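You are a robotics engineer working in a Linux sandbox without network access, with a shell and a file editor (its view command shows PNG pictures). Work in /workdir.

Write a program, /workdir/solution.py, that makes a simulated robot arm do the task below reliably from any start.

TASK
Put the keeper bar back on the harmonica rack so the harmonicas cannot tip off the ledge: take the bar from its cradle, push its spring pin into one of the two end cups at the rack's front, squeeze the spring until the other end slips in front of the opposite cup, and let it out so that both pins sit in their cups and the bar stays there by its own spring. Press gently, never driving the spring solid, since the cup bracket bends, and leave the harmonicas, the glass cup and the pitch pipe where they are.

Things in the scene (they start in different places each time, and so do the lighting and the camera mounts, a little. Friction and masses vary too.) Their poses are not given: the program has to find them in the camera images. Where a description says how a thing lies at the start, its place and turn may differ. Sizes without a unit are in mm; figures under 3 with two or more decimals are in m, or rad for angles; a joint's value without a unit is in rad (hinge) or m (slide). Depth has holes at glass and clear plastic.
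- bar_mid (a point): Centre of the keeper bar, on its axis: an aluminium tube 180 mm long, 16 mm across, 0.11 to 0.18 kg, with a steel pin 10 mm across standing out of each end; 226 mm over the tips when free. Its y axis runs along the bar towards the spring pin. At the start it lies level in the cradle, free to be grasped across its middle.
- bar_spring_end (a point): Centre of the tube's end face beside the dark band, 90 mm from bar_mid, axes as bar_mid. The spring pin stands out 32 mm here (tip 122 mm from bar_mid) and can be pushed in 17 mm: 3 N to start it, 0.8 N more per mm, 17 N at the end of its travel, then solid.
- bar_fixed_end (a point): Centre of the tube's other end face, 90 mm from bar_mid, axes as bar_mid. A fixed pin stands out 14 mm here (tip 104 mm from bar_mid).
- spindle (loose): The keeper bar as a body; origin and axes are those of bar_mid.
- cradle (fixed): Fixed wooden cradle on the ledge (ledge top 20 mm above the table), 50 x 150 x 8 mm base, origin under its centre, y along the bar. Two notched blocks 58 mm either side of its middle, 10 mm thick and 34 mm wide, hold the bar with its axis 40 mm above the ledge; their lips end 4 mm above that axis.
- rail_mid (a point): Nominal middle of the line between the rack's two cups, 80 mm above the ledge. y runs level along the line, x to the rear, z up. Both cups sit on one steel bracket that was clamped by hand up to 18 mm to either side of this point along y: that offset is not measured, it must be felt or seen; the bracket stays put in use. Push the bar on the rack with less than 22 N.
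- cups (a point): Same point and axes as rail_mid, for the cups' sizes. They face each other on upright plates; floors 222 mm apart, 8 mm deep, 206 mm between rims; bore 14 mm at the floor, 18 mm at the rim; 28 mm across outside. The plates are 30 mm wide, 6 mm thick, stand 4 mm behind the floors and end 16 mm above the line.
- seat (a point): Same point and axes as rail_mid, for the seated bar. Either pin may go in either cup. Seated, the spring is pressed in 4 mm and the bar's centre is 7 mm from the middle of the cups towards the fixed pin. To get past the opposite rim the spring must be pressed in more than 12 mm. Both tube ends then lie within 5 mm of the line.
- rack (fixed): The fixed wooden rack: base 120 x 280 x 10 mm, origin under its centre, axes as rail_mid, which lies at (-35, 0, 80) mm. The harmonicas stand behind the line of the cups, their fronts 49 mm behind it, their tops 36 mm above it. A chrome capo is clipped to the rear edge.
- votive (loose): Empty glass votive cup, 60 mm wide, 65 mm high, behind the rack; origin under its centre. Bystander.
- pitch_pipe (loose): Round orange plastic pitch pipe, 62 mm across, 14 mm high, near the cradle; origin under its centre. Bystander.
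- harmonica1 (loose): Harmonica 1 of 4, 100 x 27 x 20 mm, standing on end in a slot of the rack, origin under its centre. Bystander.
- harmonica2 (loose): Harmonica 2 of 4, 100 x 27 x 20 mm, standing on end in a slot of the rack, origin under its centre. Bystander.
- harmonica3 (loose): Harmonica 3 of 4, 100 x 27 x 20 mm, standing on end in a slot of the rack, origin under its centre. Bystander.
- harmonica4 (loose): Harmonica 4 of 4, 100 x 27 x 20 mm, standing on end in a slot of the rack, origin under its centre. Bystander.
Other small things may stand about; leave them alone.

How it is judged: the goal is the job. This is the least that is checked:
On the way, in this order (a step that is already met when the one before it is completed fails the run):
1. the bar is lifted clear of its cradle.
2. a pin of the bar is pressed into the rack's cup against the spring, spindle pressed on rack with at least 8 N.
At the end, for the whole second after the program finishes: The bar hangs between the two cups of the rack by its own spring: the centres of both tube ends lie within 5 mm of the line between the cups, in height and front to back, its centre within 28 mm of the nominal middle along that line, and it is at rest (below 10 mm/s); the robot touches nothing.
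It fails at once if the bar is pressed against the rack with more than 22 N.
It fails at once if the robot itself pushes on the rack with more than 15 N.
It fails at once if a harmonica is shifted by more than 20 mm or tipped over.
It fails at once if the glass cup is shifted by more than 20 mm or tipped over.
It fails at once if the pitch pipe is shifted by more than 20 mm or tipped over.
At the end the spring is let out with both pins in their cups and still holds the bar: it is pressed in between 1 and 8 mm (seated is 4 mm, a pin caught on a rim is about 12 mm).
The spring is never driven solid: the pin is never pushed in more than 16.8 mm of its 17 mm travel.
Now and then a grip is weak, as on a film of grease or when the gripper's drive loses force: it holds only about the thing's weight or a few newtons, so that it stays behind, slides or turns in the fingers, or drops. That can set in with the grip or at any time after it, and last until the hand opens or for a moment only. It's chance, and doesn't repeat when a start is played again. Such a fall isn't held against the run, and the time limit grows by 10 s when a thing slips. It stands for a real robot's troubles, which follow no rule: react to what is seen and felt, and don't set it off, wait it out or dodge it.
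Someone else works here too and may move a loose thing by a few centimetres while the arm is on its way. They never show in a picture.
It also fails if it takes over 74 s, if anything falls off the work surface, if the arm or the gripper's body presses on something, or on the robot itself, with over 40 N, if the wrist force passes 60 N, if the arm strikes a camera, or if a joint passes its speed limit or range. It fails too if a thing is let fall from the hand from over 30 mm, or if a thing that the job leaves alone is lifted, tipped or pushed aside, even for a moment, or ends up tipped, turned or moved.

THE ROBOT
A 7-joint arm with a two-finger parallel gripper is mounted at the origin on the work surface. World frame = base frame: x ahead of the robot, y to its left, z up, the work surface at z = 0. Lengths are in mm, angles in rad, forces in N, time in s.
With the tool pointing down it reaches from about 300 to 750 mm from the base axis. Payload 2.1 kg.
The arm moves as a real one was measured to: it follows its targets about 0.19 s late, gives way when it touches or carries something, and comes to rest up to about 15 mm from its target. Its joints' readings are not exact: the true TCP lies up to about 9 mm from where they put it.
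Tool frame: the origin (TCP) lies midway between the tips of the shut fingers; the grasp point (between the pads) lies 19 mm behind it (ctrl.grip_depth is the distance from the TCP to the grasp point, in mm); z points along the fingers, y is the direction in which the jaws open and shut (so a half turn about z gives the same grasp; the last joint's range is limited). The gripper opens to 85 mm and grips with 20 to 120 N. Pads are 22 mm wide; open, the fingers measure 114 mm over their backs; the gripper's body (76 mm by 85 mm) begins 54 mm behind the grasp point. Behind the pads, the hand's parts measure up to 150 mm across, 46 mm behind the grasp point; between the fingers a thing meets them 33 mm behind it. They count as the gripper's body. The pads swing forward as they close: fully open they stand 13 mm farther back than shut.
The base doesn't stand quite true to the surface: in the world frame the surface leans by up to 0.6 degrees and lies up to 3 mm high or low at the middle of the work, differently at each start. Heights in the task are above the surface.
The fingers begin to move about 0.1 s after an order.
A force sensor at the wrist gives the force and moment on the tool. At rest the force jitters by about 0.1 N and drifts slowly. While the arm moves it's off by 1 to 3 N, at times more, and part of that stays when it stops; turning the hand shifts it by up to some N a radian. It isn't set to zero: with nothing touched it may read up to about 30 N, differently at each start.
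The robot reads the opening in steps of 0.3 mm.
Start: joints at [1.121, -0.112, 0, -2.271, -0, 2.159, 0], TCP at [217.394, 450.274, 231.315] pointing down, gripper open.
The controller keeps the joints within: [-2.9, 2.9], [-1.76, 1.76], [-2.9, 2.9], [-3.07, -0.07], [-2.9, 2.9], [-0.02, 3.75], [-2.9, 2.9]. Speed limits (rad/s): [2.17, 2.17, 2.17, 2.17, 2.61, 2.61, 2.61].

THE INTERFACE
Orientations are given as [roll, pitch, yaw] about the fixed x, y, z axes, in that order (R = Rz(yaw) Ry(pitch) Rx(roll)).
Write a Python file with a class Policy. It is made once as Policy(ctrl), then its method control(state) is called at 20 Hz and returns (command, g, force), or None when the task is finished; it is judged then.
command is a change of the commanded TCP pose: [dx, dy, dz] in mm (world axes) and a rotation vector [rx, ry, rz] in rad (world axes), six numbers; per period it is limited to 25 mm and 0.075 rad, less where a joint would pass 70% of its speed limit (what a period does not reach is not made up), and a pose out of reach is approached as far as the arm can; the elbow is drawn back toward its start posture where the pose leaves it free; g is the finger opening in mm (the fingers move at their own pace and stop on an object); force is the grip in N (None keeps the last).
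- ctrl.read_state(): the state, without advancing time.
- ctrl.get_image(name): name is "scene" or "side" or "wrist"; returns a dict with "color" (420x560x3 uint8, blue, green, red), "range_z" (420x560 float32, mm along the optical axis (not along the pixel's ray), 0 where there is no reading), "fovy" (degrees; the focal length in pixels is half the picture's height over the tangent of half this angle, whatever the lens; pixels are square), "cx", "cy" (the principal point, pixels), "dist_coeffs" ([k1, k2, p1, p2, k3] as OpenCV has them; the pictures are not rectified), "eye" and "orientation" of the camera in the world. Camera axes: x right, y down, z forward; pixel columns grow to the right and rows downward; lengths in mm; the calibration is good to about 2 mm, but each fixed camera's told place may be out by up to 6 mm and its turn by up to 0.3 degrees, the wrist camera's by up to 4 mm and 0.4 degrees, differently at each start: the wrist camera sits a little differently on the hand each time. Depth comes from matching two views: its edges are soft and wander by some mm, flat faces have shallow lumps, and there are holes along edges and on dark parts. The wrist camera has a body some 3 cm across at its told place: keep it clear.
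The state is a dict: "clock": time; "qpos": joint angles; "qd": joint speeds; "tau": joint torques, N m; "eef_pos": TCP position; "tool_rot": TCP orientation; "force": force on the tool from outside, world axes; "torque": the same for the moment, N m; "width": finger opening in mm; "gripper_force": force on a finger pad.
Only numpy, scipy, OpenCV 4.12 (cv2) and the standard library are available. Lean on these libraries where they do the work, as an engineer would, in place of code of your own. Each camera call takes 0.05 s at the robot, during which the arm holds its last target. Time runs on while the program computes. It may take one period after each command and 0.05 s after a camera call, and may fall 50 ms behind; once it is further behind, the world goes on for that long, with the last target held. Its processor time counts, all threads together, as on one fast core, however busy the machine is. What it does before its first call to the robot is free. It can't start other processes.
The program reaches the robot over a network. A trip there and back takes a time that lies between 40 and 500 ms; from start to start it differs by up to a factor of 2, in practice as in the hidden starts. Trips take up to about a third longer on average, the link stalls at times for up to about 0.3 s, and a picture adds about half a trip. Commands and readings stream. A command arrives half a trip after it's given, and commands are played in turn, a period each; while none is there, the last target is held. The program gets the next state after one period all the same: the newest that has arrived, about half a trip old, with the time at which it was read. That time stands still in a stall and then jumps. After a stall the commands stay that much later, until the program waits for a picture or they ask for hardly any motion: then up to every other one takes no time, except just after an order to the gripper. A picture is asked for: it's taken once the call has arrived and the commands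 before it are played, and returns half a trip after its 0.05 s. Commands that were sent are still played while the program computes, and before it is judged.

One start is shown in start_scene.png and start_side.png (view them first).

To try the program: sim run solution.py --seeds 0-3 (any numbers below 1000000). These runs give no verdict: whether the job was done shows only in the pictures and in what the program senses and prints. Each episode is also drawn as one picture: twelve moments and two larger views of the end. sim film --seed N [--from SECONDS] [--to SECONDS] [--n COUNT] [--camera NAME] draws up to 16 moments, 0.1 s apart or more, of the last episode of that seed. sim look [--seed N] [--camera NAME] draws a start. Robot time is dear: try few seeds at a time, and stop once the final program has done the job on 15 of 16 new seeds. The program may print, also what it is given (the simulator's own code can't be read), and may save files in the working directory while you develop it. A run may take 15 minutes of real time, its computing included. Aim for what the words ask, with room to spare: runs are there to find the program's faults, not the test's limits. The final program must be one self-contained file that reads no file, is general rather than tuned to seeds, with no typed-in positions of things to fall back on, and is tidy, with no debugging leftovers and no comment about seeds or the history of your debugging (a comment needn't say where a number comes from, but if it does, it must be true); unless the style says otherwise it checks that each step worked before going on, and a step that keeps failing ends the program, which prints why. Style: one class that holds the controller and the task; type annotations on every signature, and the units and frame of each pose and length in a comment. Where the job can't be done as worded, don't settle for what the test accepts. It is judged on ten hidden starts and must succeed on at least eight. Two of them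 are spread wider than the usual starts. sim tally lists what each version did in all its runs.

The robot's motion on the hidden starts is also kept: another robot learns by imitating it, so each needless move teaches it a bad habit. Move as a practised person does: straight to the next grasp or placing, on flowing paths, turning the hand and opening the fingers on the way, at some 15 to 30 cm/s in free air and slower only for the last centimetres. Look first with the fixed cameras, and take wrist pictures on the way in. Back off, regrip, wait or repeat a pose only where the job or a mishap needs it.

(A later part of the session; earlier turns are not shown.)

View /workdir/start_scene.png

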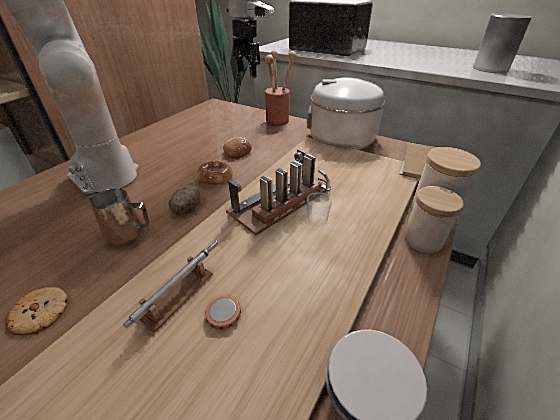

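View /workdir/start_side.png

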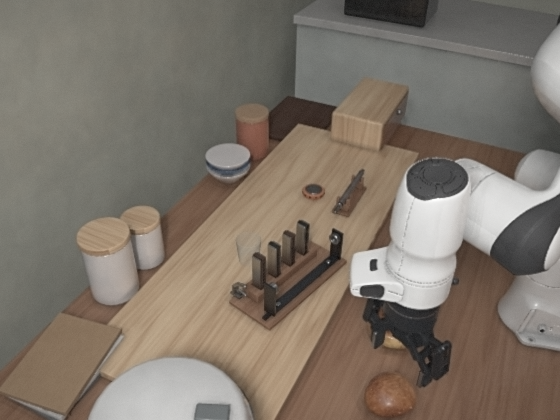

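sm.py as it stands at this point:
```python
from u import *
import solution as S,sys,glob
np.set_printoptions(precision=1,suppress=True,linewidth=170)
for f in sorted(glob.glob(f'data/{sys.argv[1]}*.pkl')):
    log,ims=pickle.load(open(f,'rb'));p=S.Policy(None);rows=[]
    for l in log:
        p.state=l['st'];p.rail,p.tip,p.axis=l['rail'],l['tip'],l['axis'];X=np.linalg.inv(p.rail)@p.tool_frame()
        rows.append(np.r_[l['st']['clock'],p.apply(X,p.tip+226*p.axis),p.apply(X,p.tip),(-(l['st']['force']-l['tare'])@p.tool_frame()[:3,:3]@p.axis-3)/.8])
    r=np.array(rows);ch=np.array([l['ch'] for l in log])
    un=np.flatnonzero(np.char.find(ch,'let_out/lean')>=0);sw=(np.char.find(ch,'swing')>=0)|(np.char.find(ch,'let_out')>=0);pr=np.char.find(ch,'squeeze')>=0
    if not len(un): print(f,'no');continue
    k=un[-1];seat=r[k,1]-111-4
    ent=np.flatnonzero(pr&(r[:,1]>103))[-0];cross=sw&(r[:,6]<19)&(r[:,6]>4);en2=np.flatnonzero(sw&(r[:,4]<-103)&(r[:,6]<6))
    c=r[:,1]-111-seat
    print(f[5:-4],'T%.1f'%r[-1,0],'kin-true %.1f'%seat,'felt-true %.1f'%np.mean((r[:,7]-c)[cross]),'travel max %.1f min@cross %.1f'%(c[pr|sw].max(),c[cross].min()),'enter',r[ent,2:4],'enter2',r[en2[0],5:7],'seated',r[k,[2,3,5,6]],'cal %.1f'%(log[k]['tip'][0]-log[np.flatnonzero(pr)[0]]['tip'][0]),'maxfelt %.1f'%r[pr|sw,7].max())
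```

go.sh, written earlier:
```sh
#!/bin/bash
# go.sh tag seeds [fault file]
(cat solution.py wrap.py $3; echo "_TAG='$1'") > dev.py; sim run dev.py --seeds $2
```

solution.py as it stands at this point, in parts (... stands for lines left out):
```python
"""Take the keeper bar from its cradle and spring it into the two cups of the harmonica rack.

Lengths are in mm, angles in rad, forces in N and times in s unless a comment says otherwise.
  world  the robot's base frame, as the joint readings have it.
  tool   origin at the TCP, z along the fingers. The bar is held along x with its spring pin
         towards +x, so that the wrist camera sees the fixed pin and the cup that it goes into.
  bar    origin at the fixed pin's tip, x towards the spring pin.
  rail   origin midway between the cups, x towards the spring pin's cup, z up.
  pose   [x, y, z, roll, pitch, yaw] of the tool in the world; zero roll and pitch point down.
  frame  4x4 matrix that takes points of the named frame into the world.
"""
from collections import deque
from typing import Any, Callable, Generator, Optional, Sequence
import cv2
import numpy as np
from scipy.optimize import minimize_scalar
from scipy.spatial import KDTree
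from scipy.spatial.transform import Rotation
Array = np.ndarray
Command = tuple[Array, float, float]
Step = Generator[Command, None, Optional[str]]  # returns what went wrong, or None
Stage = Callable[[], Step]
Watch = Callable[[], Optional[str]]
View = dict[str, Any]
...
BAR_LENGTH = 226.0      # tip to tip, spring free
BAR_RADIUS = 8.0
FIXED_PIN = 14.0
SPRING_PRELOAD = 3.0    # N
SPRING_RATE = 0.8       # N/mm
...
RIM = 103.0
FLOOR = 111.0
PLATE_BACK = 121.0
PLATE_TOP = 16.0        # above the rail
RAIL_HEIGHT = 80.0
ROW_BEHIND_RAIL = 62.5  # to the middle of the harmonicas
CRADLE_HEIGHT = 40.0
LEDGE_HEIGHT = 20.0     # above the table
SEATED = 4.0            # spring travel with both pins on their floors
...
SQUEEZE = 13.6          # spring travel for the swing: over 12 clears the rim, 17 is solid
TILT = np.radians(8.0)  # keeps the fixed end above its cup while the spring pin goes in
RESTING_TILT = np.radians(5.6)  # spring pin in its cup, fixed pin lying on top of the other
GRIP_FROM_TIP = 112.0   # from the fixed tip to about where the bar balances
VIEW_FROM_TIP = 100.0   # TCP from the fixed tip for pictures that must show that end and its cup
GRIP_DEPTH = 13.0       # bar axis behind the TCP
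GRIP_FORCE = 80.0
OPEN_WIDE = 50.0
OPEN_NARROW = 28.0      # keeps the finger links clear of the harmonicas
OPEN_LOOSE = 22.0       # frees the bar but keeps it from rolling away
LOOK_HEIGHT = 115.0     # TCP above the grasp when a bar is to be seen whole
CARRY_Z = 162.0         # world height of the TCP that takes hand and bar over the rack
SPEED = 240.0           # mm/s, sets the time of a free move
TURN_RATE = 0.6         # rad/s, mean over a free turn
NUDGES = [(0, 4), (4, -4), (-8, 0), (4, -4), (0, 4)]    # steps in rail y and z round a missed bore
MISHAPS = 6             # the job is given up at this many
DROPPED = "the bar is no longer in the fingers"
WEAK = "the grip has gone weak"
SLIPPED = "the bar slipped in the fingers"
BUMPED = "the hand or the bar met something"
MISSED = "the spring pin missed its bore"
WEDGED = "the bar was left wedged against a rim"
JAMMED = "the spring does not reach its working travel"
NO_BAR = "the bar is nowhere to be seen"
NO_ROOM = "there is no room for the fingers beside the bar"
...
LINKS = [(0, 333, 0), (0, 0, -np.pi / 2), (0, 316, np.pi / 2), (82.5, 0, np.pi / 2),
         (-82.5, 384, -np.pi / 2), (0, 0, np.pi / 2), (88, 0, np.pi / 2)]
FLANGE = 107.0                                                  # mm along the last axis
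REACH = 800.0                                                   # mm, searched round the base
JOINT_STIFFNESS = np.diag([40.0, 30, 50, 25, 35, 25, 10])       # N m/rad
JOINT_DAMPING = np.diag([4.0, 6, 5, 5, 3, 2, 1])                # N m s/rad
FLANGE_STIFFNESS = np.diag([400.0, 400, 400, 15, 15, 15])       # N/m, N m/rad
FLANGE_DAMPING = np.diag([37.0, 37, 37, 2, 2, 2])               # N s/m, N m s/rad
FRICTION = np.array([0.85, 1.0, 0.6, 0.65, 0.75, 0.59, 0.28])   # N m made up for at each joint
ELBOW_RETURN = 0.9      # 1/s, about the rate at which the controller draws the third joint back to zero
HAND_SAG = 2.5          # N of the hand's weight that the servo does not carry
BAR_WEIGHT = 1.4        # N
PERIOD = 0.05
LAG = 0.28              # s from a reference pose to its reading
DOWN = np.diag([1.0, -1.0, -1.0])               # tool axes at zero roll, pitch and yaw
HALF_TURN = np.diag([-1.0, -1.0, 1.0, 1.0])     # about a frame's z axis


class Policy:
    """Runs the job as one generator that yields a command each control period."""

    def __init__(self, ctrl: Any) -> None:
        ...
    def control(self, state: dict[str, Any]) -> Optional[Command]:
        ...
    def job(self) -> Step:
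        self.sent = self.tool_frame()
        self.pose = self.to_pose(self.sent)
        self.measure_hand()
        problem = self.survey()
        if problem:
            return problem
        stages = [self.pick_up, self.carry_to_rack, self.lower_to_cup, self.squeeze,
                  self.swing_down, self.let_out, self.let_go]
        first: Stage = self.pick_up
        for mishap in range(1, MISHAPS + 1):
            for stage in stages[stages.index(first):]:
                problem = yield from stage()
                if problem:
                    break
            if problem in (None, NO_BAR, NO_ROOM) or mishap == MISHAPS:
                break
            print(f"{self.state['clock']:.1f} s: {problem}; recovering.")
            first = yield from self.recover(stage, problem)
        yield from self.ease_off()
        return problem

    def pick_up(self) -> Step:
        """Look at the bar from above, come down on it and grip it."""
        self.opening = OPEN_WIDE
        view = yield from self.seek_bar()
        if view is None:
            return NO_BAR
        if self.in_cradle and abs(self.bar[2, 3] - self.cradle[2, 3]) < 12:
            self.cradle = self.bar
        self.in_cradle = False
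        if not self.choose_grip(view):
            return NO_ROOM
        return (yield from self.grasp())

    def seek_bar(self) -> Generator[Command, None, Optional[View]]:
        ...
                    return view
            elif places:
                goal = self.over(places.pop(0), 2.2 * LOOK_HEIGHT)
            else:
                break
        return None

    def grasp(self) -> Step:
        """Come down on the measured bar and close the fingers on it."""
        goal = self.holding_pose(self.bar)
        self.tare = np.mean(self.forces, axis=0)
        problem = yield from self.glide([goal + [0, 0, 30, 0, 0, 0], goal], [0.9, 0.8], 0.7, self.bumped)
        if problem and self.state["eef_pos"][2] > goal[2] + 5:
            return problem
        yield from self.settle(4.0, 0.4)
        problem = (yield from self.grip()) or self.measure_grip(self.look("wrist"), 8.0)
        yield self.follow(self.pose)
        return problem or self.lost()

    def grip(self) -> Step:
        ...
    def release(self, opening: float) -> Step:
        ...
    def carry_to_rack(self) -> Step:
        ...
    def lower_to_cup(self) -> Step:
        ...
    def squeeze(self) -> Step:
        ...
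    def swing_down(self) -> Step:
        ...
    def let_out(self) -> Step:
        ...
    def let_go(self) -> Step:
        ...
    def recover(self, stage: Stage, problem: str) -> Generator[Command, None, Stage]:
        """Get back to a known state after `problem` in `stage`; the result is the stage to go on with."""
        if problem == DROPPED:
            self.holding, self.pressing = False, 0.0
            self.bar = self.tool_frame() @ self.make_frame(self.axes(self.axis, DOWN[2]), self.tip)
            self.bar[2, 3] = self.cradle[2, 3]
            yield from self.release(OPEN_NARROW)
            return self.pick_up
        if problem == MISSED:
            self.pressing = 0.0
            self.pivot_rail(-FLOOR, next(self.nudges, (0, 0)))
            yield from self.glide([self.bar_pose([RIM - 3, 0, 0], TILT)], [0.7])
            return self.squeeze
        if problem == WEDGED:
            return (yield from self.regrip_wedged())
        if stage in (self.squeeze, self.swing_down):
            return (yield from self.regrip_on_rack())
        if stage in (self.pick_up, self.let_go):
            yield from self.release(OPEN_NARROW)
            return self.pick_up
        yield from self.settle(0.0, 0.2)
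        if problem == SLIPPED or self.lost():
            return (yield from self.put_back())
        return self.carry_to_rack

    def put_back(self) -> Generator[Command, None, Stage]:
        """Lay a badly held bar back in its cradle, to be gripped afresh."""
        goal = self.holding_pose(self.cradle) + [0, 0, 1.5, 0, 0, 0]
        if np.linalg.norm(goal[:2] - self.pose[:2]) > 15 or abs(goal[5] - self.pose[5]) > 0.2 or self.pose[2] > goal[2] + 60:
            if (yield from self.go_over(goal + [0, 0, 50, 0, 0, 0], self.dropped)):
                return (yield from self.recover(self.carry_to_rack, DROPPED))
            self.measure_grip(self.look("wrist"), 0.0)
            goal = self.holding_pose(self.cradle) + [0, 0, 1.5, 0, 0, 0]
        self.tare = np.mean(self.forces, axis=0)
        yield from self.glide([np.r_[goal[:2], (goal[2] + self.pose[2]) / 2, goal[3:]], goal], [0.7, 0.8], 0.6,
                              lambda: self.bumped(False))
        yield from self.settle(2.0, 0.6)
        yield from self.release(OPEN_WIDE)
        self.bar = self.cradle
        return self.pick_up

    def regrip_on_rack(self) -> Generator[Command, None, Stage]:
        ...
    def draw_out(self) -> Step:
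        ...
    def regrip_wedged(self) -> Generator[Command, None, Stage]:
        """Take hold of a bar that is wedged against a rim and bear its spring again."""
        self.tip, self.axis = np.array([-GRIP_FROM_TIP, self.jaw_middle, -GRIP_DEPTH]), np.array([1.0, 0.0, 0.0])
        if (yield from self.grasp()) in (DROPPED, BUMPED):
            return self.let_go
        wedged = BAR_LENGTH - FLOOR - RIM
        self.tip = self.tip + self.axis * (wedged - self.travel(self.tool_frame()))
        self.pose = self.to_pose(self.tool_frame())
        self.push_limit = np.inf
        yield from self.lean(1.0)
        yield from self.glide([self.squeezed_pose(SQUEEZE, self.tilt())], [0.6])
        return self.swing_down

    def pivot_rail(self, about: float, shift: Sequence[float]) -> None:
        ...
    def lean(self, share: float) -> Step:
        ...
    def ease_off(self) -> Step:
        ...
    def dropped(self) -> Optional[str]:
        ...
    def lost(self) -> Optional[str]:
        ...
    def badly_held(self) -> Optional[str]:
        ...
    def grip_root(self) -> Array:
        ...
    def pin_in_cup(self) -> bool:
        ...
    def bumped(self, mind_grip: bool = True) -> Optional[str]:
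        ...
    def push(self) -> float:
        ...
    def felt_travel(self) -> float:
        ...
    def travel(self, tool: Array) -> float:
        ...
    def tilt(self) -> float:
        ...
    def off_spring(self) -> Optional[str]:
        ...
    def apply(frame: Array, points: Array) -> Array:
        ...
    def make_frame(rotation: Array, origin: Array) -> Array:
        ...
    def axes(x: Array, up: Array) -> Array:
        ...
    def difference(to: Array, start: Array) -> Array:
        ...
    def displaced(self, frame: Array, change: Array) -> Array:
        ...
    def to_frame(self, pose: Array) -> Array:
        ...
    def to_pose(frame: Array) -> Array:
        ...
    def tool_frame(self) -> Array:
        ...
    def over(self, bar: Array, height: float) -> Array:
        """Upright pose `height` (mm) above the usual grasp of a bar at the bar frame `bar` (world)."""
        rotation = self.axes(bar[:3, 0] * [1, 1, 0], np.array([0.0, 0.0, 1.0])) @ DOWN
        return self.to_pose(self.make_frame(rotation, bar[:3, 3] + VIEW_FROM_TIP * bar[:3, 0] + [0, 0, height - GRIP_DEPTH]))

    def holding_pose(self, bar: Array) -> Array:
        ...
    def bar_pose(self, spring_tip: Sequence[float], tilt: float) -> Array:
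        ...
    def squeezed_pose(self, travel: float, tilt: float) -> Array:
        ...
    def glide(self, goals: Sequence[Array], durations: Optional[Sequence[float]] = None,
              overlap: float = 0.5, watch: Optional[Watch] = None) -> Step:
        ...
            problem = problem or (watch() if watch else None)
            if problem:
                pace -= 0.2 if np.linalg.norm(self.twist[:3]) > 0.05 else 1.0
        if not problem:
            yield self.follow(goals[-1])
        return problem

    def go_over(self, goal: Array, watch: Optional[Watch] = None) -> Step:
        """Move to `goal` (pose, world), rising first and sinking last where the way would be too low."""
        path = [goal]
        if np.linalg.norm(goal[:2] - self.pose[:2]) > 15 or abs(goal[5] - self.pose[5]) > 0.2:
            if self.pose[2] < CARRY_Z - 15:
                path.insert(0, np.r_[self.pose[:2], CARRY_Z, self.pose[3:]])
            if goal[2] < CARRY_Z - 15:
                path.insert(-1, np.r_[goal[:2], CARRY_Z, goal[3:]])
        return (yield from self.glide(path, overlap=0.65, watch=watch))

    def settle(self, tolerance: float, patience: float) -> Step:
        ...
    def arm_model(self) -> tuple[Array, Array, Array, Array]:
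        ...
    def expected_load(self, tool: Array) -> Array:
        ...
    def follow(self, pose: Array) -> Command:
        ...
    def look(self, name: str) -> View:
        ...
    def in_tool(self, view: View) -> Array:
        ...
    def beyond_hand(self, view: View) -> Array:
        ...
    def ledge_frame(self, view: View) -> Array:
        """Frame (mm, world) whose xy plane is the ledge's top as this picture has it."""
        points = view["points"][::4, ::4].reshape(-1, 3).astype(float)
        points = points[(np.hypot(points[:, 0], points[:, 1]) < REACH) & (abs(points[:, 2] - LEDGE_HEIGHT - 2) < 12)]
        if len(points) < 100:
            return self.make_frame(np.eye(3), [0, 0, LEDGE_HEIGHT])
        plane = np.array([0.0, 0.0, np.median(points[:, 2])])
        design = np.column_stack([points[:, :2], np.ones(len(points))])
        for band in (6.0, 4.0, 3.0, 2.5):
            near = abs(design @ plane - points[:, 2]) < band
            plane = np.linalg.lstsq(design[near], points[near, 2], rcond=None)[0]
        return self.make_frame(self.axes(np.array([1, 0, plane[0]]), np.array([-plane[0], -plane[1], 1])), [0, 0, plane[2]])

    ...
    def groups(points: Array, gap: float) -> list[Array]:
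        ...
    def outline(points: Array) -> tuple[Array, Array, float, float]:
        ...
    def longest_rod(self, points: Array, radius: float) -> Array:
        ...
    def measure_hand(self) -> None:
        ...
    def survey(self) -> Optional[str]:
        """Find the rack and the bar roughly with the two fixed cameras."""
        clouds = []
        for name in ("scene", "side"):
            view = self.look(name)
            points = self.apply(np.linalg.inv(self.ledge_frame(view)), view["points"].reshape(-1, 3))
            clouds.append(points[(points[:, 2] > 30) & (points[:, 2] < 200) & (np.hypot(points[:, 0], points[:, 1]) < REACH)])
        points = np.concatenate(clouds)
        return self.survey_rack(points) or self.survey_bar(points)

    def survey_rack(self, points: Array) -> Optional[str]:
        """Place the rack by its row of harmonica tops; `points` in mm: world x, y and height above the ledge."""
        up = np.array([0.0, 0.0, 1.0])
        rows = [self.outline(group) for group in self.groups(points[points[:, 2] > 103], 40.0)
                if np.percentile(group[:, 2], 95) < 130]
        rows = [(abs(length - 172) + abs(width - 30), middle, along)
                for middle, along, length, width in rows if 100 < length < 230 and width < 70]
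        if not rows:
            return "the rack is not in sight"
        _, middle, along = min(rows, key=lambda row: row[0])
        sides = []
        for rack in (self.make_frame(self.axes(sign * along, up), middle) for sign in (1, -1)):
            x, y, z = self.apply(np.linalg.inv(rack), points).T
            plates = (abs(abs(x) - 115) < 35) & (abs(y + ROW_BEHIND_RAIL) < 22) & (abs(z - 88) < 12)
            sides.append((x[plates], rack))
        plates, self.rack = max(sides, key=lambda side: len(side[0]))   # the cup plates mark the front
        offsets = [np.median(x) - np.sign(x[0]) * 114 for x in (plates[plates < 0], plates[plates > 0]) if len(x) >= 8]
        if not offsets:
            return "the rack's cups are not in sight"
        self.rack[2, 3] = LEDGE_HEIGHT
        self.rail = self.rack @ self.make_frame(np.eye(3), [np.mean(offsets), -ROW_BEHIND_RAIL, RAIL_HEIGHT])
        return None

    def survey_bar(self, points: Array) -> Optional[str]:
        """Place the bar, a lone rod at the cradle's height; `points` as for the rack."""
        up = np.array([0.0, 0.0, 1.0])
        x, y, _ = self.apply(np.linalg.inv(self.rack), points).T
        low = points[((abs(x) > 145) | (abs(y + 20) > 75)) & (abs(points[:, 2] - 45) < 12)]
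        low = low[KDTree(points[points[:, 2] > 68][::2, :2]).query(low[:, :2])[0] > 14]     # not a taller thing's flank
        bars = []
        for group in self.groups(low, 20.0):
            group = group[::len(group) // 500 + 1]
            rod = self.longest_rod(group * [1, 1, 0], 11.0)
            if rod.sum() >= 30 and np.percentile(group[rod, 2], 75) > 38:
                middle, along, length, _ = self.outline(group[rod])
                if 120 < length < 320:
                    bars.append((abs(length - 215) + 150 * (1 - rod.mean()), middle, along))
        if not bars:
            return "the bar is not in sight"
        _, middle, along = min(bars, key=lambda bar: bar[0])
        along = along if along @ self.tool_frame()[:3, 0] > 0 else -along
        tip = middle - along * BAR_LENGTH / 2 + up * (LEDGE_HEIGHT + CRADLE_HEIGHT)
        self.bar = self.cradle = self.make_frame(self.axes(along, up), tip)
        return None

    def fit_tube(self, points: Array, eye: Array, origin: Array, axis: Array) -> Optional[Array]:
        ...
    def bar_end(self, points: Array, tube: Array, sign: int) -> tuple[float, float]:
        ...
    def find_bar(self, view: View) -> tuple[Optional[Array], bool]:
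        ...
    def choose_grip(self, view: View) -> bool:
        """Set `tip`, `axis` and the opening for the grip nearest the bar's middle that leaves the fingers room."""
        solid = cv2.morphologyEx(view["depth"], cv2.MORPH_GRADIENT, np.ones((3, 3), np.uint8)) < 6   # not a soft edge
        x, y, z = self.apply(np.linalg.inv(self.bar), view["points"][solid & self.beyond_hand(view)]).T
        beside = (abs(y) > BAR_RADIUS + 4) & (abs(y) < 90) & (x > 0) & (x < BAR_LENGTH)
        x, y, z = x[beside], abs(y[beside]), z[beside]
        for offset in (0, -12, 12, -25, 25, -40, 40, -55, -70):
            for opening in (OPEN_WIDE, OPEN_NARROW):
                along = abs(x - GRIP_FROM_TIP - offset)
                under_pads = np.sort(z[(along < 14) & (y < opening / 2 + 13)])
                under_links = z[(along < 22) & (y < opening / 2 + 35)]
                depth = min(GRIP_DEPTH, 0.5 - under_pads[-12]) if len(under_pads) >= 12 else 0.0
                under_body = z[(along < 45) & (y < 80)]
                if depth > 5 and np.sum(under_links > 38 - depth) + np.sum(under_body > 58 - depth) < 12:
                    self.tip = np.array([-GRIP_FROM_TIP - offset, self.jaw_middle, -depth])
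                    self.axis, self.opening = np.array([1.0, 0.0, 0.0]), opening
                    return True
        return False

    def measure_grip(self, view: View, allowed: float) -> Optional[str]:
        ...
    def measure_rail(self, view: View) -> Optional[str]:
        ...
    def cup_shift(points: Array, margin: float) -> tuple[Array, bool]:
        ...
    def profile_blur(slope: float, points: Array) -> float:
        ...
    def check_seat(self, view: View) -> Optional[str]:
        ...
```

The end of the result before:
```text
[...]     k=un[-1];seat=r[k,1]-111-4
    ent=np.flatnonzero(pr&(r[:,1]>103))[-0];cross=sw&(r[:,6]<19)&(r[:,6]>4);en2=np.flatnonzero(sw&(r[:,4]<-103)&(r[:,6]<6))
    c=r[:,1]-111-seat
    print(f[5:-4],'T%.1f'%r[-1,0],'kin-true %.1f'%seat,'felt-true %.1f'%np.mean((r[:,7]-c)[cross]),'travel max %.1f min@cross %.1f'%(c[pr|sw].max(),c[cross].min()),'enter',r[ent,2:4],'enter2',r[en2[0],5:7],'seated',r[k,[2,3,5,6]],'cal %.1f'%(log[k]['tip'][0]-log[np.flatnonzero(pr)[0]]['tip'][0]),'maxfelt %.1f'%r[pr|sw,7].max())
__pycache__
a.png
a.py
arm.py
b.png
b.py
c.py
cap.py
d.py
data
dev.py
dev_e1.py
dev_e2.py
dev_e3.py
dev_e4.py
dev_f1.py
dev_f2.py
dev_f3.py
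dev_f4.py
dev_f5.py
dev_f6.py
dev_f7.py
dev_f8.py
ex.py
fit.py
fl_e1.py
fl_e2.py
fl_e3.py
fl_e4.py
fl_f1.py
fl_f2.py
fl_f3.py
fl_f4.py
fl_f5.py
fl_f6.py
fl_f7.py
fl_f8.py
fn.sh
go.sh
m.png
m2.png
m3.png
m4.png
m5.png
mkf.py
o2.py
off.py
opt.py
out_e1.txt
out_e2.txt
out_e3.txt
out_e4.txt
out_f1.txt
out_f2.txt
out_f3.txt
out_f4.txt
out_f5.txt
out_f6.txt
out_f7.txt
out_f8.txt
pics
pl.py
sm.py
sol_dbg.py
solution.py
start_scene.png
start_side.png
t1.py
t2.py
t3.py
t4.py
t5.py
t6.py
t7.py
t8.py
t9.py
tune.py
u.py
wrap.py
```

```bash
cd /workdir && cat -n solution.py | sed -n 900,1000p; ./go.sh g 100-103; python3 sm.py g_
```

```text
   900	                                method="bounded", options={"xatol": 2e-4}).x
   901	        turn = self.make_frame(self.axes(np.array([1.0, slope, 0.0]), np.array([0.0, 0.0, 1.0])), np.zeros(3))
   902	        rail, points = rail @ turn, self.apply(np.linalg.inv(turn), points)
   903	
   904	        shift, whole = self.cup_shift(points, 32.0)
   905	        self.rail = rail @ self.make_frame(np.eye(3), shift)
   906	        return None if whole else "the cup is not in plain sight"
   907	
   908	    @staticmethod
   909	    def cup_shift(points: Array, margin: float) -> tuple[Array, bool]:
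   910	        """Shift of the fixed pin's cup from its place, sought within `margin`, and whether all of it was seen.
   911	
   912	        The cup and its plate are taken by their outline from above; `points` and results in mm, rail.
   913	        """
   914	        x, y, z = points.T
   915	        top = points[(abs(x + (RIM + PLATE_BACK) / 2) < margin) & (abs(y) < margin + 12) & (abs(z - PLATE_TOP + 1) < 4)]
   916	        if len(top) < 150:
   917	            return np.zeros(3), False
   918	        back, rim = np.percentile(top[:, 0], [0.5, 99.5])
   919	        plate = top[top[:, 0] < back + 7]
   920	        right, left = np.percentile(plate[:, 1], [1.5, 98.5])
   921	        shift = np.array([(back + rim + RIM + PLATE_BACK) / 2, (left + right) / 2, np.median(plate[:, 2]) - PLATE_TOP])
   922	        return shift, abs(rim - back - (PLATE_BACK - RIM)) < 4 and 24 < left - right < 33
   923	
   924	    @staticmethod
   925	    def profile_blur(slope: float, points: Array) -> float:
   926	        """Scatter (mm^2) of the heights of `points` (mm) about their profile taken along the line y = slope * x."""
   927	        x, y, z = points.T
   928	        across = y - slope * x + 80
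   929	        bins = across.astype(int)
   930	        count = np.bincount(bins)
   931	        middles, means = (np.bincount(bins, values)[count > 0] / count[count > 0] for values in (across, z))
   932	        return np.minimum((z - np.interp(across, middles, means)) ** 2, 25.0).mean()
   933	
   934	    def check_seat(self, view: View) -> Optional[str]:
   935	        """See whether the free bar lies on the rail with its fixed pin on the cup's floor."""
   936	        seen = view["points"][self.beyond_hand(view)].astype(float)
   937	        shift, whole = self.cup_shift(self.apply(np.linalg.inv(self.rail), seen), 14.0)
   938	        if whole:
   939	            self.rail = self.rail @ self.make_frame(np.eye(3), [shift[0], 0, 0])
   940	            self.pivot_rail(FLOOR, shift[1:])
   941	        to_rail = np.linalg.inv(self.rail)
   942	        points = self.apply(to_rail, seen)
   943	        x, y, z = points.T
   944	        points = points[(x > -RIM + 3) & (x < 60) & (abs(y) < 28) & (abs(z) < 30)]
   945	        tube = None
   946	        if len(points) > 500:
   947	            line = cv2.fitLine(np.float32(points[::5]), cv2.DIST_HUBER, 0, 0.01, 0.01).ravel().astype(float)
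   948	            eye = self.apply(to_rail, view["camera"][:3, 3])
   949	            tube = self.fit_tube(points, eye, line[3:] - [0, 0, BAR_RADIUS - 2], line[:3] * np.sign(line[0]))
   950	        if tube is None:
   951	            self.bar = self.rail @ self.make_frame(np.eye(3), [-FLOOR, 0, CRADLE_HEIGHT - RAIL_HEIGHT])
   952	            return "the bar did not stay on the rack"
   953	        tip = self.apply(tube, np.array([-self.bar_end(points, tube, -1)[0] - FIXED_PIN, 0, 0]))
   954	        self.bar = self.rail @ self.make_frame(self.axes(tube[:3, 0], np.array([0.0, 0.0, 1.0])), tip)
   955	        if tip[0] < -(FLOOR + RIM) / 2 and np.hypot(tip[1], tip[2]) < 9:
   956	            return None
   957	        return WEDGED if tip[2] < 16 else "the bar lies on top of the cup"
seed 100: ran (17.48 s)
  peaks (forces smoothed over 0.04 s; joint_speed as a share of its limit): {'wrist_N': 14.43, 'joint_speed': 0.61}
  printed:
    grip [-111.7    0.8  -12. ] [-0.05  0.18]
    grip [-112.1    0.6  -12. ] [0.07 0.13]
    seat [-110.2    0.6    0.5]
    The bar is seated in both cups.
    log g_96356
seed 101: ran (21.03 s)
  peaks (forces smoothed over 0.04 s; joint_speed as a share of its limit): {'wrist_N': 13.68, 'joint_speed': 0.34}
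  printed:
    grip [-111.2    0.5  -11.1] [-0.27  0.12]
    5.5 s: the grip has gone weak; recovering.
    grip [-110.7    0.6  -11.7] [-0.33 -0.2 ]
    grip [-111.     0.5  -11.8] [-0.26 -0.12]
    seat [-110.6    1.4    0.8]
    The bar is seated in both cups.
    log g_89066
seed 102: ran (19.71 s)
  peaks (forces smoothed over 0.04 s; joint_speed as a share of its limit): {'wrist_N': 14.45, 'joint_speed': 0.4}
  printed:
    grip [-111.4    1.1  -11. ] [0.03 0.02]
    grip [-111.8    1.2  -11.1] [-0.04  0.04]
    seat [-111.3    0.5    1.2]
    The bar is seated in both cups.
    log g_92191
seed 103: ran (17.54 s)
  peaks (forces smoothed over 0.04 s; joint_speed as a share of its limit): {'wrist_N': 13.48, 'joint_speed': 0.4}
  printed:
    grip [-111.6   -1.3  -10.5] [-0.16  0.17]
    grip [-111.2   -1.4  -10.4] [-0.11  0.09]
    seat [-110.7    0.9    1. ]
    The bar is seated in both cups.
    log g_59133
seed 100 drawn, picture: /workdir/pics/film_62_100.png
seed 101 drawn, picture: /workdir/pics/film_62_101.png
seed 102 drawn, picture: /workdir/pics/film_62_102.png
seed 103 drawn, picture: /workdir/pics/film_62_103.png
4 run
g_59133 T16.0 kin-true 0.2 felt-true -0.4 travel max 13.6 min@cross 13.5 enter [-0.4  0.4] enter2 [-0.2 -0.1] seated [-0.4 -0.5 -0.3 -0.1] cal -0.3 maxfelt 13.7
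g_89066 T19.6 kin-true -0.2 felt-true -0.6 travel max 13.9 min@cross 13.8 enter [-0.4  0. ] enter2 [-0.1 -0. ] seated [-0.2 -0.6 -0.   0.2] cal 0.7 maxfelt 13.8
g_92191 T18.1 kin-true 1.4 felt-true 0.2 travel max 14.5 min@cross 14.2 enter [-1.3  0.7] enter2 [-0.4 -0.4] seated [-0.8  0.4 -0.2  0.3] cal 1.0 maxfelt 15.2
g_96356 T16.0 kin-true 0.2 felt-true -0.5 travel max 14.9 min@cross 14.5 enter [-0.8  0.5] enter2 [-0.1  0.4] seated [-0.2  0.1  0.2  0.4] cal 0.3 maxfelt 15.0
```

```bash
cd /workdir && python3 - <<'E'
import pickle,numpy as np
np.set_printoptions(precision=1,suppress=True,linewidth=170)
log,ims=pickle.load(open('data/g_89066.pkl','rb'))
for l in log:
    s=l['st']
    if 4<s['clock']<10: print('%.2f'%s['clock'],np.array(s['eef_pos']),'%.1f %.1f'%(s['width'],s['gripper_force']),np.array(s['force']),l['ch'])
E
```

View /workdir/pics/film_62_101.png

```text
4.11 [590.7  77.4 117.3] 50.0 0.0 [  6.  -10.3  -2.8] pick_up/grasp/glide
4.17 [591.3  79.  106.6] 50.0 0.0 [  7.4 -11.3  -2.3] pick_up/grasp/glide
4.21 [591.7  80.   98.8] 50.0 0.0 [  6.9 -10.7  -3. ] pick_up/grasp/glide
4.27 [592.2  81.3  88.5] 50.0 0.0 [  6.1 -10.5  -3.4] pick_up/grasp/glide
4.32 [592.6  82.1  80.5] 50.0 0.0 [  6.  -10.6  -3.4] pick_up/grasp/glide
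4.37 [592.9  82.7  73.7] 50.0 0.0 [  6.1 -10.8  -3.8] pick_up/grasp/glide
4.42 [593.1  83.1  68. ] 50.0 0.0 [  6.7 -10.8  -3.6] pick_up/grasp/glide
4.47 [593.2  83.2  63.5] 50.0 0.0 [  6.5 -10.8  -3.7] pick_up/grasp/settle
4.52 [593.3  83.3  60.1] 50.0 0.0 [  5.7 -10.2  -3.4] pick_up/grasp/settle
4.57 [593.2  83.2  57.4] 50.0 0.0 [  5.9 -10.6  -3.1] pick_up/grasp/settle
4.62 [593.2  82.9  55.3] 50.0 0.0 [  6.8 -10.9  -3.1] pick_up/grasp/settle
4.67 [593.1  82.7  53.9] 50.0 0.0 [  6.5 -10.7  -2.9] pick_up/grasp/grip
4.71 [593.1  82.6  53.2] 50.0 0.0 [  6.4 -10.8  -2.9] pick_up/grasp/grip
4.76 [593.   82.8  52.7] 50.0 0.0 [  6.4 -10.8  -2.7] pick_up/grasp/grip
4.82 [592.9  83.1  52.5] 50.0 0.0 [  6.3 -10.6  -2.6] pick_up/grasp/grip
4.86 [592.9  83.4  52.4] 50.0 0.0 [  5.9 -10.6  -2.7] pick_up/grasp/grip
4.91 [592.8  83.7  52.3] 50.0 0.0 [  6.5 -10.5  -2.7] pick_up/grasp/grip
4.97 [592.8  84.   52.2] 49.5 0.0 [  6.3 -10.5  -2.7] pick_up/grasp/grip
5.02 [592.8  84.   52.1] 43.0 0.0 [  6.1 -10.6  -2.9] pick_up/grasp/grip
5.07 [592.8  84.   52. ] 35.4 0.0 [  6.4 -10.5  -3. ] pick_up/grasp/grip
5.12 [592.7  84.   51.9] 28.0 0.0 [  6.3 -10.7  -2.7] pick_up/grasp/grip
5.17 [592.8  83.8  51.8] 20.4 0.0 [  6.4 -10.9  -2.6] pick_up/grasp/grip
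5.22 [592.9  83.8  51.7] 13.6 65.4 [  3.  -11.3   5.1] pick_up/grasp
5.53 [593.2  83.7  51.7] 14.4 36.9 [  5.4 -11.2   0.6] recover/release
5.58 [593.2  83.8  51.7] 14.7 35.3 [  5.2 -11.    1.4] recover/release
5.63 [593.2  83.8  51.7] 14.7 35.1 [  5.  -11.    1.5] recover/release
5.68 [593.2  83.8  51.6] 14.7 35.1 [  4.6 -11.2   1.6] recover/release
5.73 [593.2  83.7  51.4] 20.4 0.0 [  6.5 -10.9  -2.5] recover/release
5.78 [593.   83.7  51. ] 27.2 0.0 [  6.2 -11.1  -2.6] pick_up/seek_bar/go_over/glide
5.83 [593.   83.7  50.7] 28.0 0.0 [  6.3 -10.8  -2.8] pick_up/seek_bar/go_over/glide
5.88 [592.9  83.7  50.5] 28.0 0.0 [  6.2 -10.9  -2.6] pick_up/seek_bar/go_over/glide
5.93 [592.9  83.6  50.3] 28.0 0.0 [  6.1 -11.   -2.5] pick_up/seek_bar/go_over/glide
5.98 [592.9  83.5  50.2] 31.4 0.0 [  6.1 -10.9  -2.4] pick_up/seek_bar/go_over/glide
6.03 [592.9  83.5  50.3] 37.5 0.0 [  5.8 -10.7  -3. ] pick_up/seek_bar/go_over/glide
6.08 [593.3  83.4  51.1] 45.1 0.0 [  5.5 -10.7  -3.2] pick_up/seek_bar/go_over/glide
6.13 [593.9  83.4  53.5] 49.8 0.0 [  6.2 -10.9  -3.5] pick_up/seek_bar/go_over/glide
6.18 [594.3  83.3  57.2] 50.0 0.0 [  6.2 -10.2  -3.6] pick_up/seek_bar/go_over/glide
6.23 [594.5  82.9  62.4] 50.0 0.0 [  6.  -10.7  -4. ] pick_up/seek_bar/go_over/glide
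6.28 [594.5  82.4  69.1] 50.0 0.0 [ 6.3 -9.2 -4.2] pick_up/seek_bar/go_over/glide
6.33 [594.3  81.7  77. ] 50.0 0.0 [  6.6 -10.1  -3. ] pick_up/seek_bar/go_over/glide
6.38 [593.9  81.   85.9] 50.0 0.0 [  6.7 -10.4  -3.3] pick_up/seek_bar/go_over/glide
6.43 [593.4  80.   95.4] 50.0 0.0 [  6.7 -11.8  -3.7] pick_up/seek_bar/go_over/glide
6.48 [592.7  79.  105.3] 50.0 0.0 [  6.6 -11.4  -3.3] pick_up/seek_bar/go_over/glide
6.53 [592.2  77.9 115.3] 50.0 0.0 [  6.2 -10.6  -2.5] pick_up/seek_bar/go_over/glide
6.58 [591.9  77.  125. ] 50.0 0.0 [  6.1 -11.1  -3. ] pick_up/seek_bar/go_over/glide
6.63 [592.   76.1 134.1] 50.0 0.0 [  5.2 -11.2  -2.4] pick_up/seek_bar/go_over/glide
6.68 [592.5  75.4 142.3] 50.0 0.0 [  6.4 -10.6  -1.7] pick_up/seek_bar/go_over/glide
6.73 [592.9  74.9 149.1] 50.0 0.0 [  5.9 -10.7  -1.3] pick_up/seek_bar/go_over/glide
6.78 [593.2  74.3 154.5] 50.0 0.0 [  6.5 -10.   -2.2] pick_up/seek_bar/go_over/glide
6.83 [593.3  73.9 158.2] 50.0 0.0 [  6.7 -10.6  -1.8] pick_up/grasp/glide
7.03 [593.4  73.2 162.7] 50.0 0.0 [  6.1 -10.5  -2.8] pick_up/grasp/glide
7.08 [593.4  73.1 162.8] 50.0 0.0 [  6.1 -10.7  -2.8] pick_up/grasp/glide
7.12 [593.4  73.1 162.8] 50.0 0.0 [  6.1 -10.6  -3. ] pick_up/grasp/glide
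7.17 [593.4  73.1 162.8] 50.0 0.0 [  6.  -10.7  -2.8] pick_up/grasp/glide
7.22 [593.4  73.1 162.8] 50.0 0.0 [  5.9 -10.7  -2.8] pick_up/grasp/glide
7.28 [593.2  73.1 162.2] 50.0 0.0 [  6.  -10.6  -1.7] pick_up/grasp/glide
7.33 [592.7  73.2 160.4] 50.0 0.0 [  5.5 -10.5  -1.7] pick_up/grasp/glide
7.38 [592.4  73.5 157. ] 50.0 0.0 [  5.1 -10.7  -1.6] pick_up/grasp/glide
7.42 [592.2  74.  152. ] 50.0 0.0 [  5.5 -10.8  -2.1] pick_up/grasp/glide
7.47 [592.2  74.8 145.7] 50.0 0.0 [  6.1 -10.5  -2.6] pick_up/grasp/glide
7.53 [592.3  75.7 138.2] 50.0 0.0 [  6.1 -11.   -2.6] pick_up/grasp/glide
7.57 [592.4  76.5 131.3] 50.0 0.0 [  5.6 -10.6  -1.9] pick_up/grasp/glide
7.62 [592.7  77.9 120.8] 50.0 0.0 [  6.1 -10.6  -1.9] pick_up/grasp/glide
7.67 [592.9  79.  111.2] 50.0 0.0 [  6.4 -10.3  -2.4] pick_up/grasp/glide
7.72 [593.1  80.1 101.5] 50.0 0.0 [  5.8 -10.1  -3.3] pick_up/grasp/glide
7.78 [593.3  81.1  92.1] 50.0 0.0 [  6.1 -10.7  -2.9] pick_up/grasp/glide
7.83 [593.5  81.9  83.5] 50.0 0.0 [  7.  -10.7  -3.5] pick_up/grasp/glide
7.87 [593.7  82.4  77.1] 50.0 0.0 [  6.6 -10.6  -4. ] pick_up/grasp/glide
7.92 [593.9  82.7  69.6] 50.0 0.0 [  5.4 -10.6  -3.4] pick_up/grasp/glide
7.97 [594.   82.9  64.6] 50.0 0.0 [  5.8 -10.6  -4. ] pick_up/grasp/glide
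8.03 [594.1  83.   60.8] 50.0 0.0 [  5.9 -10.7  -3. ] pick_up/grasp/glide
8.07 [594.1  83.   57.8] 50.0 0.0 [  6.2 -10.8  -3. ] pick_up/grasp/glide
8.12 [594.1  83.   55.4] 50.0 0.0 [  6.1 -10.6  -2.6] pick_up/grasp/settle
8.17 [594.   83.   53.9] 50.0 0.0 [  6.5 -10.8  -2.9] pick_up/grasp/settle
8.22 [593.9  83.   52.6] 50.0 0.0 [  6.3 -10.9  -3. ] pick_up/grasp/settle
8.28 [593.8  83.   51.8] 50.0 0.0 [  6.5 -10.8  -3. ] pick_up/grasp/grip
8.32 [593.8  83.   51.3] 50.0 0.0 [  6.4 -10.7  -2.8] pick_up/grasp/grip
8.38 [593.7  82.9  51.1] 50.0 0.0 [  6.7 -10.7  -3. ] pick_up/grasp/grip
8.43 [593.7  82.9  50.8] 50.0 0.0 [  6.7 -10.4  -3. ] pick_up/grasp/grip
8.47 [593.6  82.9  50.6] 46.4 0.0 [  6.6 -10.6  -3. ] pick_up/grasp/grip
8.53 [593.6  82.9  50.6] 39.3 0.0 [  6.5 -10.5  -3. ] pick_up/grasp/grip
8.57 [593.6  82.9  50.5] 31.7 0.0 [  6.6 -10.6  -2.8] pick_up/grasp/grip
8.62 [593.6  82.9  50.5] 24.1 0.0 [  6.5 -10.6  -2.8] pick_up/grasp/grip
8.68 [593.6  82.9  50.5] 16.8 1.0 [  6.  -10.5  -1.5] pick_up/grasp/grip
8.72 [593.8  82.9  50.7] 13.1 78.0 [  6.5 -10.7  -1.5] pick_up/grasp
8.84 [593.9  82.9  50.7] 13.1 78.0 [  5.8 -10.8  -1. ] carry_to_rack/go_over/glide
8.84 [593.9  82.9  50.7] 13.1 78.0 [  5.8 -10.8  -1. ] carry_to_rack/go_over/glide
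8.84 [593.9  82.9  50.7] 13.1 78.0 [  5.8 -10.8  -1. ] carry_to_rack/go_over/glide
8.84 [593.9  82.9  50.7] 13.1 78.0 [  5.8 -10.8  -1. ] carry_to_rack/go_over/glide
9.11 [593.9  82.9  50.7] 13.1 78.0 [  5.8 -10.8  -0.6] carry_to_rack/go_over/glide
9.16 [593.9  82.9  50.7] 13.1 78.0 [  5.7 -10.8  -0.7] carry_to_rack/go_over/glide
9.21 [593.8  82.9  50.7] 13.1 78.0 [  5.9 -10.7  -0.7] carry_to_rack/go_over/glide
9.26 [593.8  82.9  50.7] 13.1 78.0 [  5.8 -10.9  -0.6] carry_to_rack/go_over/glide
9.31 [593.8  82.9  50.7] 13.1 78.0 [  5.7 -10.9  -0.7] carry_to_rack/go_over/glide
9.36 [593.9  83.   50.9] 13.1 78.0 [  6.3 -10.5  -4.8] carry_to_rack/go_over/glide
9.41 [594.2  83.1  51.6] 13.1 78.0 [  6.  -10.7  -5. ] carry_to_rack/go_over/glide
9.46 [594.6  83.5  53.2] 13.1 78.0 [  6.4 -10.7  -5.4] carry_to_rack/go_over/glide
9.51 [594.8  83.8  56.1] 13.1 78.0 [  6.5 -10.5  -5.7] carry_to_rack/go_over/glide
9.55 [594.9  84.   59.7] 13.1 78.0 [  6.3 -10.7  -5.3] carry_to_rack/go_over/glide
9.60 [594.8  84.3  65.4] 13.1 78.0 [  6.3 -10.7  -5.4] carry_to_rack/go_over/glide
9.66 [594.7  84.6  73.9] 13.1 78.0 [  6.  -10.5  -5.2] carry_to_rack/go_over/glide
9.71 [594.6  84.7  82.5] 13.1 78.0 [ 6.3 -9.9 -5. ] carry_to_rack/go_over/glide
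9.76 [594.4  84.4  91.9] 13.1 78.0 [  6.9 -10.4  -4.8] carry_to_rack/go_over/glide
9.80 [594.   83.8 100.1] 13.1 78.0 [  6.9 -10.5  -2.7] carry_to_rack/go_over/glide
9.86 [593.2  82.  111.8] 13.1 78.0 [  5.9 -10.   -2.8] carry_to_rack/go_over/glide
9.91 [592.3  79.5 121.4] 13.1 78.0 [  6.9 -10.2  -2.6] carry_to_rack/go_over/glide
9.96 [591.1  75.9 130.5] 13.1 78.0 [ 6.7 -9.5 -3.5] carry_to_rack/go_over/glide
```

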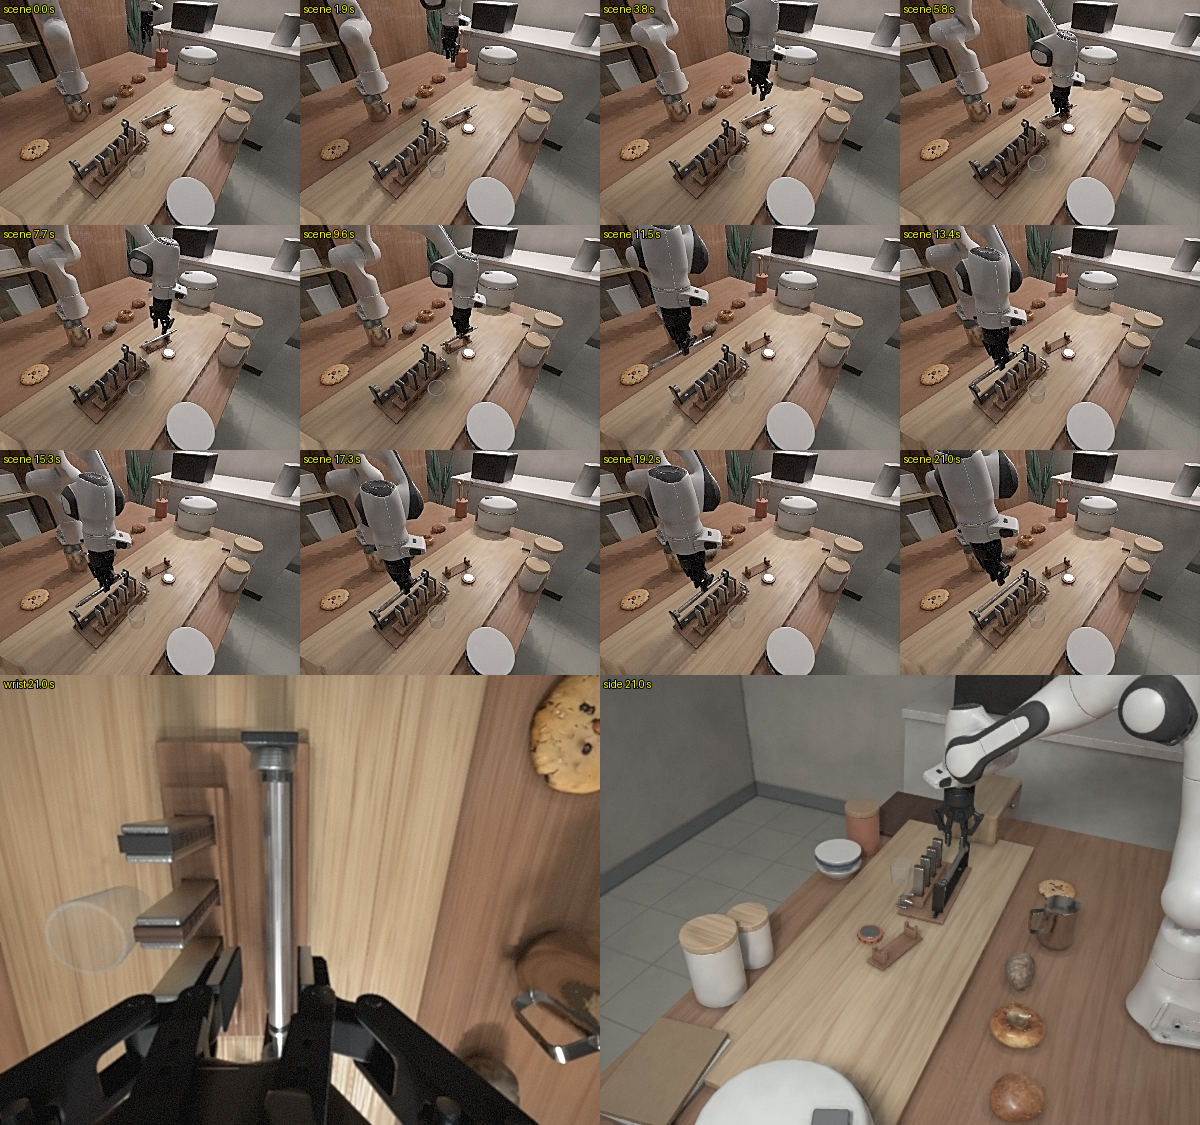

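```bash
cd /workdir && python3 - <<'E'
s=open('solution.py').read()
def rep(a,b):
    global s
    assert s.count(a)==1,(a,s.count(a))
    s=s.replace(a,b)
rep('''        stages = [self.pick_up, self.carry_to_rack, self.lower_to_cup, self.squeeze,
                  self.swing_down, self.let_out, self.let_go]
        first: Stage = self.pick_up''','''        stages = [self.reach_bar, self.take_hold, self.carry_to_rack, self.lower_to_cup, self.squeeze,
                  self.swing_down, self.let_out, self.let_go]
        first: Stage = self.reach_bar''')
rep('''    def pick_up(self) -> Step:
        """Look at the bar from above, come down on it and grip it."""''','''    def reach_bar(self) -> Step:
        """Look at the bar from above and bring the open fingers round it."""''')
rep('''        return (yield from self.grasp())
''','''        return (yield from self.come_down())
''')
rep('''    def grasp(self) -> Step:
        """Come down on the measured bar and close the fingers on it."""''','''    def come_down(self) -> Step:
        """Sink on to the measured bar."""''')
rep('''        yield from self.settle(4.0, 0.4)
        problem = (yield''','''        return (yield from self.settle(4.0, 0.4))

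    def take_hold(self) -> Step:
        """Close the fingers and see that the bar lies in them as planned."""
        problem = (yield''')
rep('''        if stage in (self.pick_up, self.let_go):
            yield from self.release(OPEN_NARROW)
            return self.pick_up''','''        if stage in (self.reach_bar, self.take_hold, self.let_go):
            yield from self.release(OPEN_NARROW)
            return self.take_hold if problem == WEAK else self.reach_bar''')
rep('''        if (yield from self.grasp()) in (DROPPED, BUMPED):
            return self.let_go''','''        if (yield from self.come_down()) or (yield from self.take_hold()) == DROPPED:
            return self.let_go''')
s=s.replace('self.pick_up','self.reach_bar')
rep('''so that the wrist camera sees the fixed pin and the cup that it goes into.''','''so that the wrist camera sees the fixed end and the cup that it goes into.''')
rep('''"""Upright pose `height` (mm) above the usual grasp of a bar at the bar frame `bar` (world)."""
        rotation = self.axes(bar[:3, 0] * [1, 1, 0], np.array([0.0, 0.0, 1.0])) @ DOWN
        return self.to_pose(self.make_frame(rotation, bar[:3, 3] + VIEW_FROM_TIP * bar[:3, 0] + [0, 0, height - GRIP_DEPTH]))''',
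'''"""Upright pose for a picture of a bar at the bar frame `bar` (world), `height` (mm) above a grasp of it."""
        rotation = self.axes(bar[:3, 0] * [1, 1, 0], UP) @ DOWN
        origin = bar[:3, 3] + VIEW_FROM_TIP * bar[:3, 0] + UP * (height - GRIP_DEPTH)
        return self.to_pose(self.make_frame(rotation, origin))''')
rep("for the grip nearest the bar's middle that leaves","for the grip nearest the balance point that leaves")
rep('''        if np.linalg.norm(goal[:2] - self.pose[:2]) > 15 or abs(goal[5] - self.pose[5]) > 0.2 or self.pose[2] > goal[2] + 60:''',
'''        if not self.straight_above(goal) or self.pose[2] > goal[2] + 60:''')
rep('''        if np.linalg.norm(goal[:2] - self.pose[:2]) > 15 or abs(goal[5] - self.pose[5]) > 0.2:
''','''        if not self.straight_above(goal):
''')
rep('''    def go_over(self''','''    def straight_above(self, goal: Array) -> bool:
        """Whether the way to `goal` (pose, world) is upright and asks for hardly any turn."""
        return np.linalg.norm(goal[:2] - self.pose[:2]) < 15 and abs(goal[5] - self.pose[5]) < 0.2

    def go_over(self''')
s=s.replace("        up = np.array([0.0, 0.0, 1.0])\n","")
s=s.replace("np.array([0.0, 0.0, 1.0])","UP")
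rep("self.axes(sign * along, up)","self.axes(sign * along, UP)")
rep("BAR_LENGTH / 2 + up *","BAR_LENGTH / 2 + UP *")
rep("self.make_frame(self.axes(along, up), tip)","self.make_frame(self.axes(along, UP), tip)")
rep("DOWN = np.diag","UP = np.array([0.0, 0.0, 1.0])\nDOWN = np.diag")
rep('''        return self.make_frame(self.axes(np.array([1, 0, plane[0]]), np.array([-plane[0], -plane[1], 1])), [0, 0, plane[2]])''',
'''        rotation = self.axes(np.array([1, 0, plane[0]]), np.array([-plane[0], -plane[1], 1]))
        return self.make_frame(rotation, UP * plane[2])''')
rep('''            clouds.append(points[(points[:, 2] > 30) & (points[:, 2] < 200) & (np.hypot(points[:, 0], points[:, 1]) < REACH)])''',
'''            x, y, z = points.T
            clouds.append(points[(z > 30) & (z < 200) & (np.hypot(x, y) < REACH)])''')
open('solution.py','w').write(s)
E
awk 'length>120{print FILENAME": "FNR": "length}' solution.py; grep -n '\bup\b' solution.py; cat mkf.py; python3 -m pyflakes solution.py
```

```text
8:  rail   origin midway between the cups, x towards the spring pin's cup, z up.
62:MISHAPS = 6             # the job is given up at this many
83:FRICTION = np.array([0.85, 1.0, 0.6, 0.65, 0.75, 0.59, 0.28])   # N m made up for at each joint
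176:        """Bring the camera over the bar, searching from higher up if it is not where it was expected."""
461:    def axes(x: Array, up: Array) -> Array:
462:        """Rotation with its first column along `x` and its third as near `up` as can be."""
464:        y = np.cross(up, x)
891:        up = ledge[:3, 2]
892:        origin = self.rail[:3, 3] + up * (RAIL_HEIGHT - (self.rail[:3, 3] - ledge[:3, 3]) @ up)
893:        rail = self.make_frame(self.axes(self.rail[:3, 0] - up * (self.rail[:3, 0] @ up), up), origin)
import sys
kind,stage,delay=sys.argv[1],sys.argv[2],float(sys.argv[3])
print(f"_KIND,_STAGE,_DELAY={kind!r},{stage!r},{delay}")
print('''
_P=Policy
class Policy(_P):
    _t0=None;_on=False;_done=False;_n=0
    def control(s,st):
        if s._on and _KIND=='grease': st=dict(st,gripper_force=80.)
        return super().control(st)
    def measure_rail(s,v):
        r=super().measure_rail(v)
        if _KIND in('miss','caught') and not s._done:
            s._done=True;a=_DELAY;s.pivot_rail(-FLOOR if _KIND=='miss' else FLOOR,(7*np.cos(a),7*np.sin(a)))
        return r
    def carry_to_rack(s):
        if _KIND=='flip' and not s._done:
            s._done=True;s.cradle=s.cradle@s.make_frame(np.diag([-1.,-1,1]),[208,0,0])
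            return SLIPPED
        return (yield from super().carry_to_rack())
def _fault(s,st,r,ch):
    if _KIND not in('drop','grease','weak') or s._done: return r
    if s._t0 is None and ch.startswith(_STAGE): s._t0=st['clock']
    if s._t0 is not None and st['clock']>=s._t0+_DELAY:
        if not s._on: print('FAULT at',round(st['clock'],2))
        s._on=True;s._n+=1
        if r[1]>18 or (_KIND=='drop' and s._n>6): s._on=False;s._done=True;return r
        return r[0],(30. if _KIND=='drop' else 15.75),20.
    return r
''')
```

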